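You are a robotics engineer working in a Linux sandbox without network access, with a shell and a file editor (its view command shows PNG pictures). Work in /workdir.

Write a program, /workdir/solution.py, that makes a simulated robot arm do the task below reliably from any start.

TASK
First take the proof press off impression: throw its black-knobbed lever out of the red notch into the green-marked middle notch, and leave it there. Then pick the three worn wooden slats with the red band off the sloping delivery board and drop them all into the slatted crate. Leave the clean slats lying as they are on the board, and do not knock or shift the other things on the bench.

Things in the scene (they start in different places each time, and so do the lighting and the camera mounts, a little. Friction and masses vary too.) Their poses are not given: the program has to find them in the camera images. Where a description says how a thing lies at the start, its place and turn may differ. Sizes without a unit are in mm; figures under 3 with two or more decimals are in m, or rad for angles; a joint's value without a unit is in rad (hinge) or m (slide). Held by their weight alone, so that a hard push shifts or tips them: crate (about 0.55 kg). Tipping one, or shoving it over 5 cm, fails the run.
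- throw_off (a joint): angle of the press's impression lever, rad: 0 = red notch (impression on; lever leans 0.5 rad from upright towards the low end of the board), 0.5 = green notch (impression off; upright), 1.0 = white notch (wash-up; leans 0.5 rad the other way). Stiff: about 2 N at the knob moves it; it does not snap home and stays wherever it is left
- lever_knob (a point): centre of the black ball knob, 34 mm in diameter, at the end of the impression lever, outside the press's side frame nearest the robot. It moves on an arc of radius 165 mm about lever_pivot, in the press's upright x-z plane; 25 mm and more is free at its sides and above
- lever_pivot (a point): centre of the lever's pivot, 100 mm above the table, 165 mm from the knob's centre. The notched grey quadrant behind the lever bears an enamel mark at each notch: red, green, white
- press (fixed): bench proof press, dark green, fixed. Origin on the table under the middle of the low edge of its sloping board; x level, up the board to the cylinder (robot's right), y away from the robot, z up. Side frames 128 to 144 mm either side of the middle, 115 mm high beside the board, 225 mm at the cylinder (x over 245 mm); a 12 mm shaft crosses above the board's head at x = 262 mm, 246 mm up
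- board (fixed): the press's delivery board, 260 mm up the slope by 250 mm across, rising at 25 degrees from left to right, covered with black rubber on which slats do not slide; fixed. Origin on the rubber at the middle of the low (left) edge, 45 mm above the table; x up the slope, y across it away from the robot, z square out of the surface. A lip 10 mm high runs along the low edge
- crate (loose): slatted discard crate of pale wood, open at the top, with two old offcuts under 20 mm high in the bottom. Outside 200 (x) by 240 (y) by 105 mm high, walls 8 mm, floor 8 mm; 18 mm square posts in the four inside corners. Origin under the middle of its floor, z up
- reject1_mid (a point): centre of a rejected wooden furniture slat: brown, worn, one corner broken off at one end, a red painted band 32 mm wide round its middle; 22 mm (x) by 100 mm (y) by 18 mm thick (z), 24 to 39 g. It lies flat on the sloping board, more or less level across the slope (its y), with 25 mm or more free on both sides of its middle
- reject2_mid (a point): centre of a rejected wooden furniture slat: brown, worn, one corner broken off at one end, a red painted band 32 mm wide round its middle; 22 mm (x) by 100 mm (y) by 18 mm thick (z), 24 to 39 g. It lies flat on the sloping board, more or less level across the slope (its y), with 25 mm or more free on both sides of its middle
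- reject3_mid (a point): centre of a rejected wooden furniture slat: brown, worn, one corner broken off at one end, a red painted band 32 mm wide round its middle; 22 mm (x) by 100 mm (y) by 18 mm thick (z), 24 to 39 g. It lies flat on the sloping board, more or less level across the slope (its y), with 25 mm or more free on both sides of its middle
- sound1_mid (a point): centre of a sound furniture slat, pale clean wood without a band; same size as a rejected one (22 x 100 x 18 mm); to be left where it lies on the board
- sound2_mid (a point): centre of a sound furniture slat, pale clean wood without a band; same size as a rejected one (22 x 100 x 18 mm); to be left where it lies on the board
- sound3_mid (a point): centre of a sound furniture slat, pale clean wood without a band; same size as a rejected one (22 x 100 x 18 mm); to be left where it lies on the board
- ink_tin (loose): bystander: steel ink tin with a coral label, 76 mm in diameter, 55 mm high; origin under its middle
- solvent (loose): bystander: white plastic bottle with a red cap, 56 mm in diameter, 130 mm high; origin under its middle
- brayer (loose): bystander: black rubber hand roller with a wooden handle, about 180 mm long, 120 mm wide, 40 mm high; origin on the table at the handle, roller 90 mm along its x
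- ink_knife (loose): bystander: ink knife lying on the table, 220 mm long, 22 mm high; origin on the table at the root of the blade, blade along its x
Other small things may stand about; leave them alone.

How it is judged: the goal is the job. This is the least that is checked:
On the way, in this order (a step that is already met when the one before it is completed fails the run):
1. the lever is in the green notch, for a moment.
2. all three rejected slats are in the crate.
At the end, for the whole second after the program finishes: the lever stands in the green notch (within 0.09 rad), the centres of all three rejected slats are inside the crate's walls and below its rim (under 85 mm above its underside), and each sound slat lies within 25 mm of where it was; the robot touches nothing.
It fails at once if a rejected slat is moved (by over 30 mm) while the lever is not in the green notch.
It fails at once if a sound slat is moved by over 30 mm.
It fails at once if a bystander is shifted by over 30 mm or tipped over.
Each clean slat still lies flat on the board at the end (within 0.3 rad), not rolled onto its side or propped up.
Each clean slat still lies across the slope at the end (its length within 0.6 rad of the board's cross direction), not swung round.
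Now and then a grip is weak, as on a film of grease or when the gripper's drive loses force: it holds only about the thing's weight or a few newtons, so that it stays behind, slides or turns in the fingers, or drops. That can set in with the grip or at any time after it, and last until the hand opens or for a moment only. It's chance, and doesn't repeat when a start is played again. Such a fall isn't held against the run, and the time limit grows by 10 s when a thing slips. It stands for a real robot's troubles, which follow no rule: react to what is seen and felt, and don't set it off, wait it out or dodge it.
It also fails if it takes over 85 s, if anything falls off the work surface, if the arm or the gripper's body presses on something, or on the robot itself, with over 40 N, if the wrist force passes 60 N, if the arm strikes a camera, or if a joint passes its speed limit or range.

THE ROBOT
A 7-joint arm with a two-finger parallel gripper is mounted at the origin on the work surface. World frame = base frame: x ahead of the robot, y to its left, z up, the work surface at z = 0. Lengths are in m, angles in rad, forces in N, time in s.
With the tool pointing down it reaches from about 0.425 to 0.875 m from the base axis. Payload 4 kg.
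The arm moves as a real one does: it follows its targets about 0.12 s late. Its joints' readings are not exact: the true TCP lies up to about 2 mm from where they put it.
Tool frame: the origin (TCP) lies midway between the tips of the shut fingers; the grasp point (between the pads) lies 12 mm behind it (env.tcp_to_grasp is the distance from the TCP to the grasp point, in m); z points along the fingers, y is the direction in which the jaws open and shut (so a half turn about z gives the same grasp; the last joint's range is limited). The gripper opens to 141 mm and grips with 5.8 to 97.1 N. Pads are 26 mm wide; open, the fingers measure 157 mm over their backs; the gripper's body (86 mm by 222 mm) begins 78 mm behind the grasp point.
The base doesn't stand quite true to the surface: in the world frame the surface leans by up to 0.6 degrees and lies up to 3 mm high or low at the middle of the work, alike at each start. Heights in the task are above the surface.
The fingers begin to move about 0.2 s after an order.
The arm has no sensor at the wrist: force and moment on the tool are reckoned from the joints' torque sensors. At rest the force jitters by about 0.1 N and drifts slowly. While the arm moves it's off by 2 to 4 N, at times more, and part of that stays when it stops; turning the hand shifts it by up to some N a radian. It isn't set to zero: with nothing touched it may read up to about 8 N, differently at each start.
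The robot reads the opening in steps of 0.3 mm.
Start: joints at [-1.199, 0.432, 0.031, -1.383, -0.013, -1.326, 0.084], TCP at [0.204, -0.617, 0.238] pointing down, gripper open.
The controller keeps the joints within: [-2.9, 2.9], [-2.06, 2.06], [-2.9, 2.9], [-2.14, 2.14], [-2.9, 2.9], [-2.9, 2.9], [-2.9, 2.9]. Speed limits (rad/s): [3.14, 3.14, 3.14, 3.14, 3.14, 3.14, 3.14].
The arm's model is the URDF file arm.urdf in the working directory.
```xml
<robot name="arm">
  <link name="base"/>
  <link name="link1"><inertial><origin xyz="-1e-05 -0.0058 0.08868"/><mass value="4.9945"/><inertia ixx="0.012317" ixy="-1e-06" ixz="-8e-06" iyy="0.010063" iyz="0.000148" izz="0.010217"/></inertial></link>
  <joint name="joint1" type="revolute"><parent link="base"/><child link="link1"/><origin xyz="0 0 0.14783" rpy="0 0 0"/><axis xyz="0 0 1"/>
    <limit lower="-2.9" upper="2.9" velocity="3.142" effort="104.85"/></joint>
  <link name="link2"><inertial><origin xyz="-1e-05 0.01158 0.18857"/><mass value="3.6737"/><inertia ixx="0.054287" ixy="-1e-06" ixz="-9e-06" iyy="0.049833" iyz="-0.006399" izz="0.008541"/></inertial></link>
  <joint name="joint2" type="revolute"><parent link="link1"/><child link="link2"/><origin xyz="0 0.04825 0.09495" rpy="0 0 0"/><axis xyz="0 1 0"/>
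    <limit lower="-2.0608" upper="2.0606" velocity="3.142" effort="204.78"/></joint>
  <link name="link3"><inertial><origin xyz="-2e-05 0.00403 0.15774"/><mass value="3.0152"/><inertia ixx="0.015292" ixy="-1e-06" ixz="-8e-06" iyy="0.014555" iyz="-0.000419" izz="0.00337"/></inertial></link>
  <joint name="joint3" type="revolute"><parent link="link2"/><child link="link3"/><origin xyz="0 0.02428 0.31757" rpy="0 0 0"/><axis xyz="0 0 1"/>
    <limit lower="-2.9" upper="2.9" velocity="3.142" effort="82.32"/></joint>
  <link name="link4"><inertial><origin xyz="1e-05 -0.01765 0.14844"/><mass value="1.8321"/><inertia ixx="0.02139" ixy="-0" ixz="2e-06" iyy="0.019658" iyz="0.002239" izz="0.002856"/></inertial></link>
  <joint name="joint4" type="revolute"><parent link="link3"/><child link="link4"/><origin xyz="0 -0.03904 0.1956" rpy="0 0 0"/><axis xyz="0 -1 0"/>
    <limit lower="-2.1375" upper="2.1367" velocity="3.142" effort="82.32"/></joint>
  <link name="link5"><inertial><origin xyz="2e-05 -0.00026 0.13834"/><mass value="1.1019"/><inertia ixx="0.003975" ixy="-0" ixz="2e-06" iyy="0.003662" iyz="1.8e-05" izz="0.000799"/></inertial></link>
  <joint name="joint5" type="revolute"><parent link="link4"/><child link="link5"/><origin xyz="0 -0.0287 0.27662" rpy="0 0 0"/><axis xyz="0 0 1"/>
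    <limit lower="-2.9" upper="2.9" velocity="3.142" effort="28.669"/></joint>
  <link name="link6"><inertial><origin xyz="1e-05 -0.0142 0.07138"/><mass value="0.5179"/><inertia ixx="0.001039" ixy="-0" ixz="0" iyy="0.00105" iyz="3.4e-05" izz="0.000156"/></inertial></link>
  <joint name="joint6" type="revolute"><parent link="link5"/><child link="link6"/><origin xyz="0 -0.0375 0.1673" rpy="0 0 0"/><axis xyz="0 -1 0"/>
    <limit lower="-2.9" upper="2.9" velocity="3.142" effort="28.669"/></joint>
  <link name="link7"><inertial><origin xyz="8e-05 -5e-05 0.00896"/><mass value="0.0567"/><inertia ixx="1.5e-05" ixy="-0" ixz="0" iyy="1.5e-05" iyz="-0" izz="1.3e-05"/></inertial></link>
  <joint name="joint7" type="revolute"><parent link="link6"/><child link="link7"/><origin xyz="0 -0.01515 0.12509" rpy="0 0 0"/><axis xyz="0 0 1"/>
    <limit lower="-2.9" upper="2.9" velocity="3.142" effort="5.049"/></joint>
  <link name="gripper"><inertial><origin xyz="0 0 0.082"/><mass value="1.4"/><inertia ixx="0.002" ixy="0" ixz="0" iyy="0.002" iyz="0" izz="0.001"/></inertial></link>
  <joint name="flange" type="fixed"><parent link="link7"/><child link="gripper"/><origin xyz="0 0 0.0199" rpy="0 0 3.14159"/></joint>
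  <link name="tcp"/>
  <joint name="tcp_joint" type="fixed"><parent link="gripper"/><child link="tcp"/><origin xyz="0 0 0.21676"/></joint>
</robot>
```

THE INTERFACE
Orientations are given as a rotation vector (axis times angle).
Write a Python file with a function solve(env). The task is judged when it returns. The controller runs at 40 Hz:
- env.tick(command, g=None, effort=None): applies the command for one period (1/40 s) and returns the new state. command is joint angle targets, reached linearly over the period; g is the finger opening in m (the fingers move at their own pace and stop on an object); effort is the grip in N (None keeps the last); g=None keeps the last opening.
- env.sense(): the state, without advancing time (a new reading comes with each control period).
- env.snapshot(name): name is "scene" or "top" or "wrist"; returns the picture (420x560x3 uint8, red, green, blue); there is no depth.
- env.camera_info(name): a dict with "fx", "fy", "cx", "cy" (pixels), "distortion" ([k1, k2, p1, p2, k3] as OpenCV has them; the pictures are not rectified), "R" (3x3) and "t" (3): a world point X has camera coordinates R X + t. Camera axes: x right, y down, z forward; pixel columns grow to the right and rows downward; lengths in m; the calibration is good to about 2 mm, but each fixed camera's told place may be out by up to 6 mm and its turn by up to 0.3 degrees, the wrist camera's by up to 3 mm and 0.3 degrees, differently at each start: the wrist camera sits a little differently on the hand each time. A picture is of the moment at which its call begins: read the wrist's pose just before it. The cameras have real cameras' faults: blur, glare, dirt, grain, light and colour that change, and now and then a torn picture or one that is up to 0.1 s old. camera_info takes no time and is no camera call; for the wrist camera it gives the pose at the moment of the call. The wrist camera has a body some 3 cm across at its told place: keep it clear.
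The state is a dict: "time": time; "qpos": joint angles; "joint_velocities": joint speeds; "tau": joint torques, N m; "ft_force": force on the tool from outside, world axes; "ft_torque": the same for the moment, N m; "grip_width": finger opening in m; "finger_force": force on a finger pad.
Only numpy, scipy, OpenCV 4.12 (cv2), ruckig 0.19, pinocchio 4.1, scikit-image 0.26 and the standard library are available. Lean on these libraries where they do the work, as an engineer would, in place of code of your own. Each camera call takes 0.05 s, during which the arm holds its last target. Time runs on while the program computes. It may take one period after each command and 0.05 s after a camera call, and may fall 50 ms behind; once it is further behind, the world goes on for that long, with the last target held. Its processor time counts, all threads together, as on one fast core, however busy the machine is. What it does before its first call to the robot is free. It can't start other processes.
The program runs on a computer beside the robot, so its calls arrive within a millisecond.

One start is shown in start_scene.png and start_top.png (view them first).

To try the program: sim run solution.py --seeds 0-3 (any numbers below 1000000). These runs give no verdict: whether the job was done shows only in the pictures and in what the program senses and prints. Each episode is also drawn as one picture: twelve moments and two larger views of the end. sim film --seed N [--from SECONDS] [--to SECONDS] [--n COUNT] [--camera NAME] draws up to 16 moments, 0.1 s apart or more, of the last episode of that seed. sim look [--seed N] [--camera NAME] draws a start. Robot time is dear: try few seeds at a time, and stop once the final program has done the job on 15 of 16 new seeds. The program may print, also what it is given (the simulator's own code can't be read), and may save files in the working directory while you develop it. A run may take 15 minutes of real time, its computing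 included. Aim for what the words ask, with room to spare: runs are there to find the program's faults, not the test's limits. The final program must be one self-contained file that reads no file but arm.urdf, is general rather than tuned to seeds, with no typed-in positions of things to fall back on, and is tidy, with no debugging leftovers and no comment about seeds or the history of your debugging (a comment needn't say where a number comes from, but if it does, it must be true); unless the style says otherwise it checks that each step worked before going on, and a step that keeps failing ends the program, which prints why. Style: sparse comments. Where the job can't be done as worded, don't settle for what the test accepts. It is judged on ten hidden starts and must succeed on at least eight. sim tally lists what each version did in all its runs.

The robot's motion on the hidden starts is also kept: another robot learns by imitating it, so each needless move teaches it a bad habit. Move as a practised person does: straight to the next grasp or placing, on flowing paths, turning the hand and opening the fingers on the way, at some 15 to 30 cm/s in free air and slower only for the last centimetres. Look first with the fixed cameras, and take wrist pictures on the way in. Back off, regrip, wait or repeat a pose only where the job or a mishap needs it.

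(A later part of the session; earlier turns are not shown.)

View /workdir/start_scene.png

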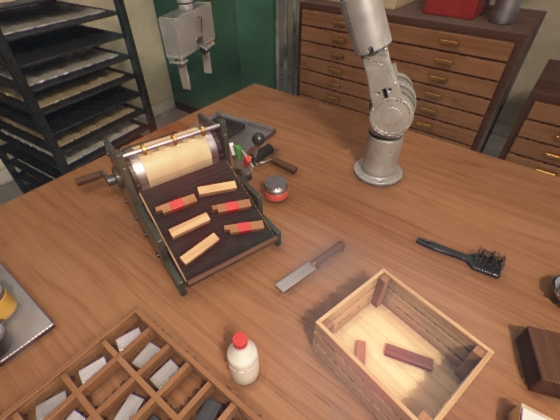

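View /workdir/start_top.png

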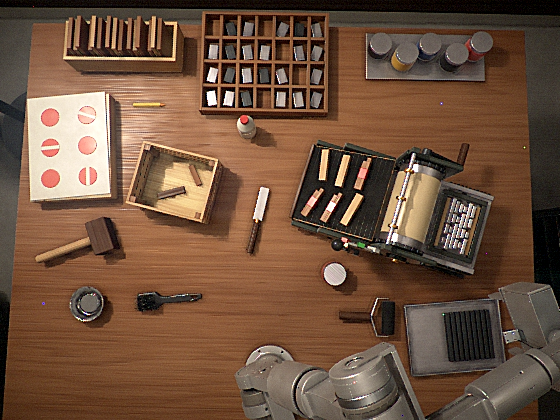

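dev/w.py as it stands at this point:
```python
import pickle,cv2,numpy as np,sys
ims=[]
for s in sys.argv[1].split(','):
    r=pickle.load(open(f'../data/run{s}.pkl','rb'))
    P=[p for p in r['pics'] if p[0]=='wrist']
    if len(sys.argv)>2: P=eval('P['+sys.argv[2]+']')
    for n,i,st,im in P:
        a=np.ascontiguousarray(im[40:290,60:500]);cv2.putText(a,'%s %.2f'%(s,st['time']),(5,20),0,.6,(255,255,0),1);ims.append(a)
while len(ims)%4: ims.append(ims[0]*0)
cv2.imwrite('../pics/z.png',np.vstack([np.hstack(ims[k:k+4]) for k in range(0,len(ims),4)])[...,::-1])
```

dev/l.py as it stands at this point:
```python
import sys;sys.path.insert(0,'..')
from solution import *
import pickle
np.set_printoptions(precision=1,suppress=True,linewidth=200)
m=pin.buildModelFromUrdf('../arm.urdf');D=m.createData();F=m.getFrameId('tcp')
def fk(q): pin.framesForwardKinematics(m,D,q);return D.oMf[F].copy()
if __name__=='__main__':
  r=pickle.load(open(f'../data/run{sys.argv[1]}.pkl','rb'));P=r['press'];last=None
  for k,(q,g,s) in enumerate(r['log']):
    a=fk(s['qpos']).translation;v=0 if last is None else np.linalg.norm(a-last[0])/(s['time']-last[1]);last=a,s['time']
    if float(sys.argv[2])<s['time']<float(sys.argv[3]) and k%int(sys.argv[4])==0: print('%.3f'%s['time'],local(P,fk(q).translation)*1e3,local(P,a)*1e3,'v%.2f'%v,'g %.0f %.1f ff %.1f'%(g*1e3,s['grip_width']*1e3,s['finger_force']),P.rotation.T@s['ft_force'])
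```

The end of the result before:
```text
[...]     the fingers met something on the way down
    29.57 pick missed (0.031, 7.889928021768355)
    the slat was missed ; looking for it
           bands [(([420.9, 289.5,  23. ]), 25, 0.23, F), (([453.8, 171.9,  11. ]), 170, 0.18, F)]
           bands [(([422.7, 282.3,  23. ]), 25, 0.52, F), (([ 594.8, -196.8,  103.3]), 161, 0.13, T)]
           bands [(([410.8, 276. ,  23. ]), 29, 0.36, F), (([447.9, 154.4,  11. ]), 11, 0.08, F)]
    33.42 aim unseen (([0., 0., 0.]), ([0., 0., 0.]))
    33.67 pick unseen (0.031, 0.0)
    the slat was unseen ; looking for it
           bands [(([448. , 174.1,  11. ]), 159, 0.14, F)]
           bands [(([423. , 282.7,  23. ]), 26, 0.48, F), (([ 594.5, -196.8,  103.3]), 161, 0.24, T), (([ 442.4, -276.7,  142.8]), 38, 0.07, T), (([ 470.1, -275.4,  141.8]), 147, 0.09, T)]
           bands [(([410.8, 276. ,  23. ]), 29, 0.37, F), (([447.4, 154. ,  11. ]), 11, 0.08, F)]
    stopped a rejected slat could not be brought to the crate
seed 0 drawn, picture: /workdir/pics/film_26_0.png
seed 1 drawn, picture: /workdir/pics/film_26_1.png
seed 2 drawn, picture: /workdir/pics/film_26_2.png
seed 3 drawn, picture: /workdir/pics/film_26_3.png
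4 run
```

```bash
cd /workdir/dev; python3 w.py 0,1 5:; cp ../pics/z.png ../pics/z2.png; python3 w.py 3 :
```

View /workdir/pics/z2.png

View /workdir/pics/z.png

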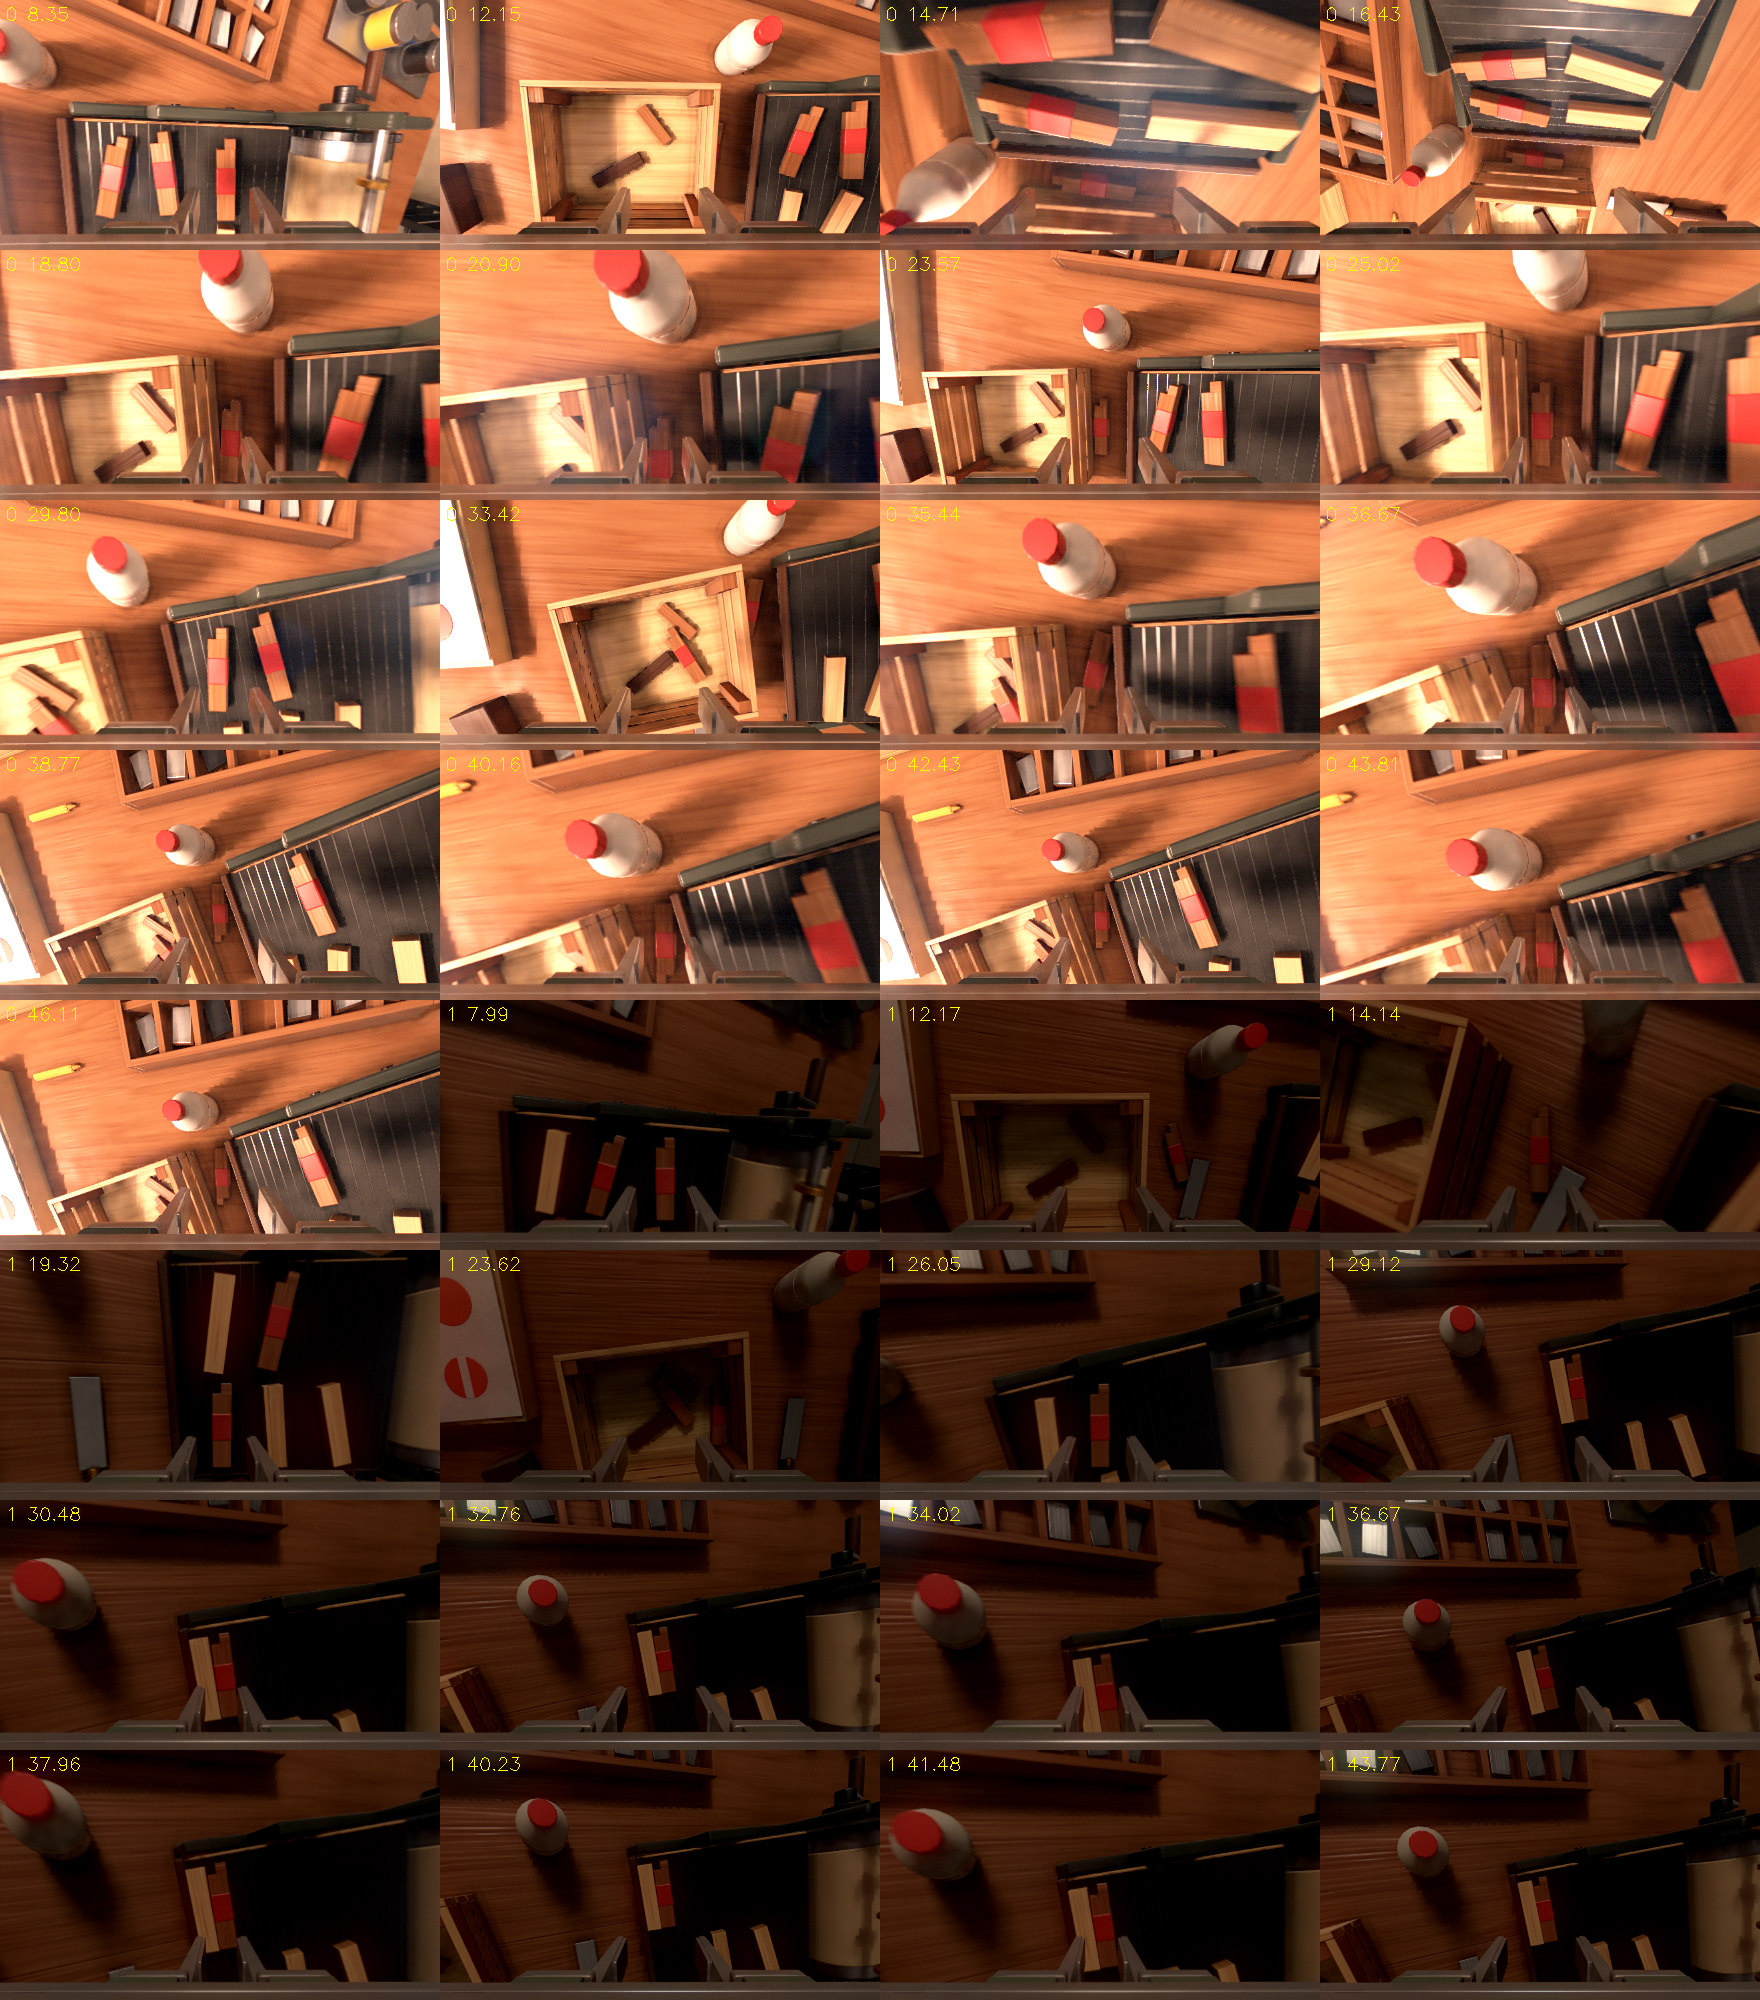

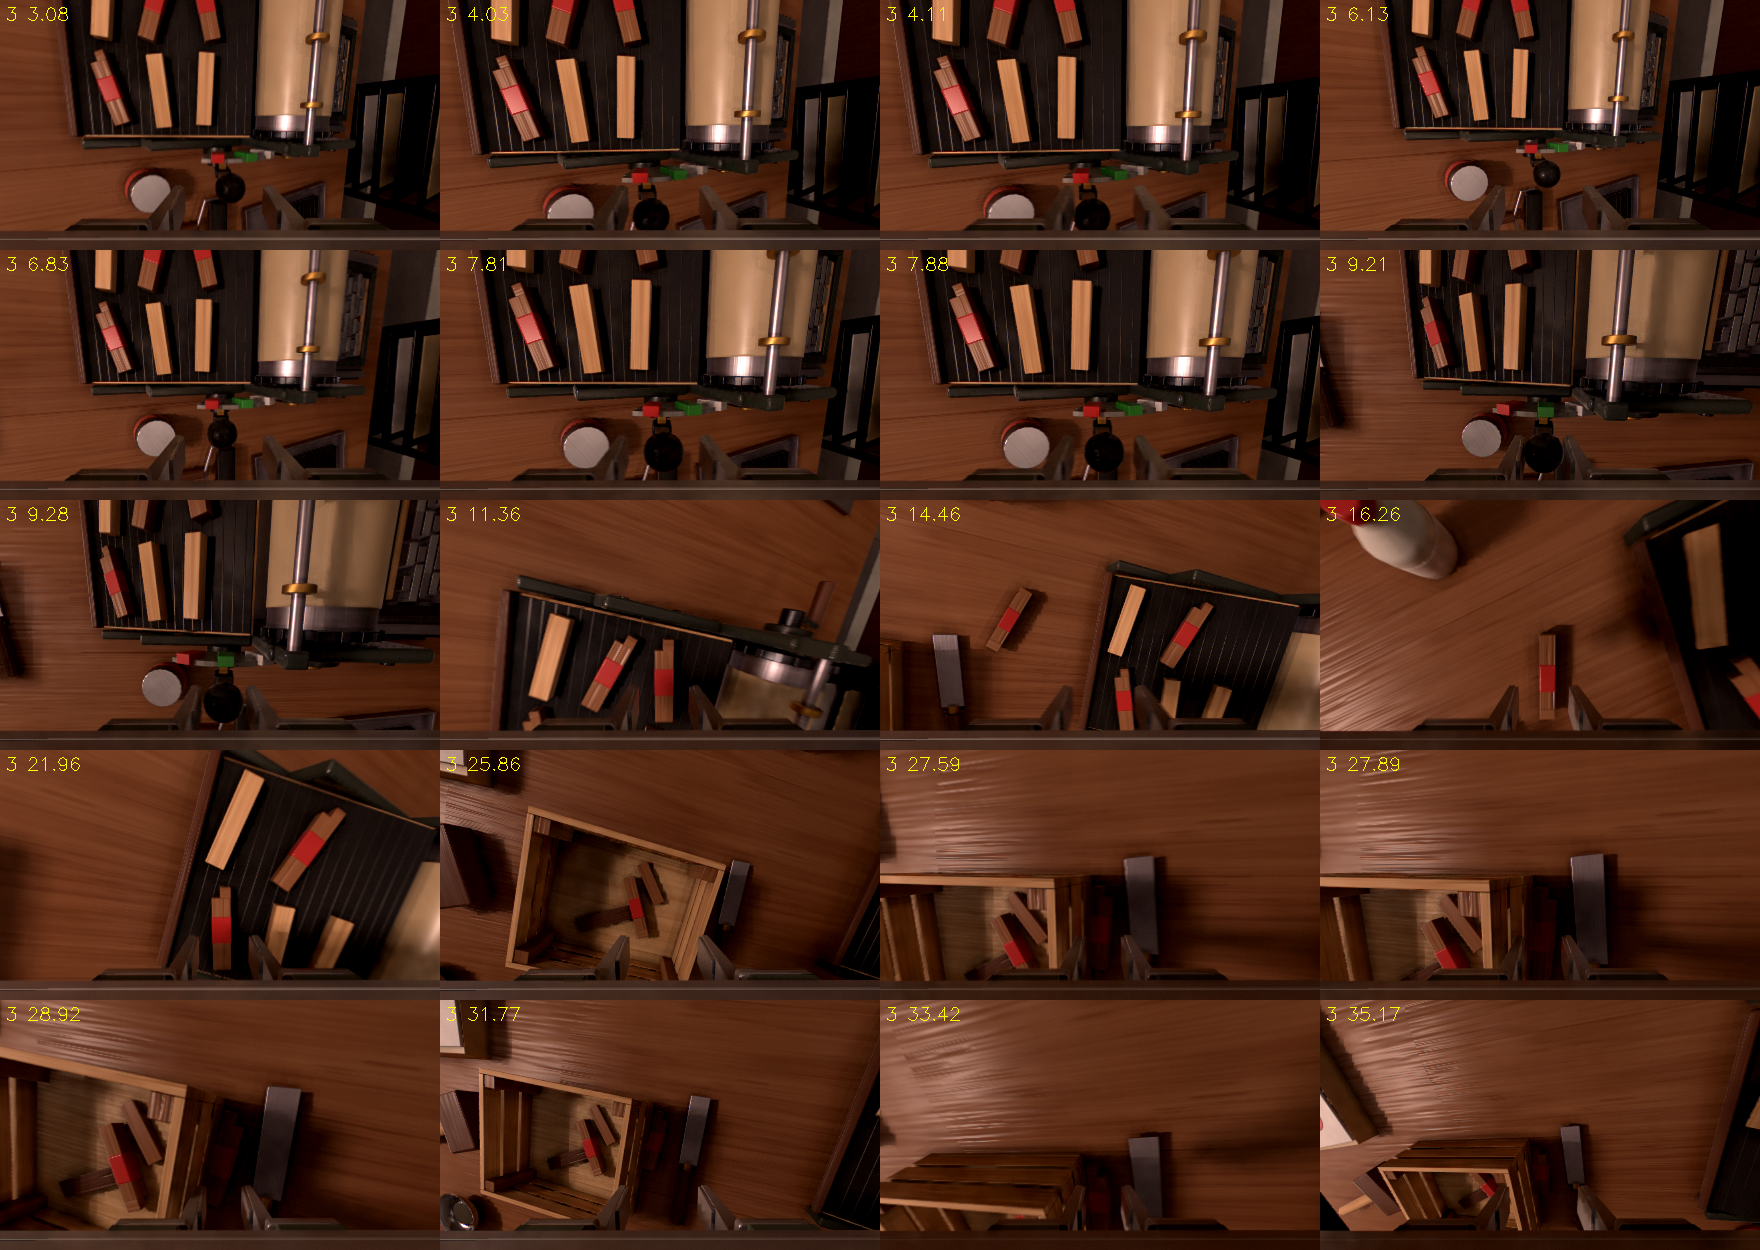

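```bash
cd /workdir/dev; cat > q.py <<'E'
from l import *
np.set_printoptions(precision=3)
for q4 in(-2.11,-2.0,-1.9,-.3):
    h=fk(np.array([0,.3,0,q4,0,-1.2,0]));print(q4,np.linalg.norm(h.act(np.array([0,0,-.362]))-[0,0,.243]))
for s in (0,1,2,3):
    r=pickle.load(open(f'../data/run{s}.pkl','rb'));Q=np.array([x[0] for x in r['log']]);T=np.array([x[2]['time'] for x in r['log']]);f=np.array([x[2]['ft_force'] for x in r['log']]);n=np.linalg.norm(f-f[0],axis=1)
    print(s,Q.min(0),Q.max(0),T[Q[:,3].argmin()],n.max(),T[n.argmax()],n[T<7].max())
for i in range(16):
    d=pickle.load(open(f'../data/cap{i}.pkl','rb'))
    for c in('top','scene'):
        g=[cv2.GaussianBlur(x[...,1].astype('f4'),(0,0),1) for x in d[c]]
        for a,b in((0,1),(1,2)):
            sh=np.array([cv2.phaseCorrelate(g[a][k:k+60].copy(),g[b][k:k+60].copy())[0] for k in range(0,420,60)])
            if abs(sh).max()>.8: print(i,c,a,sh.T.round(1))
E
python3 q.py
```

```text
-2.11 0.47839885723570075
-2.0 0.5226732288569941
-1.9 0.5616754317485534
-0.3 0.9473579927591995
0 [-1.202 -0.128 -0.128 -2.108 -0.56  -1.344 -0.471] [ 0.496  0.638  0.391 -1.388  0.498 -0.891  1.124] 3.85 67.03394224685447 36.7667 22.308494361988075
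1 [-1.202 -0.113 -0.195 -2.108 -0.653 -1.363 -0.643] [ 0.55   0.607  0.365 -1.388  0.411 -0.756  0.871] 3.7917 30.380345542192174 31.1333 24.158385543620565
2 [-1.202 -0.049 -0.105 -2.082 -0.571 -1.351 -0.475] [ 0.625  0.624  0.297 -1.388  0.454 -0.78   0.958] 3.6917 13.637658968909511 4.6167 13.637658968909511
3 [-1.202 -0.165 -0.193 -2.108 -0.573 -1.542 -0.585] [ 0.593  0.56   0.323 -1.388  0.397 -0.698  0.942] 2.9583 18.49263789412068 29.5167 6.144364802483447
```

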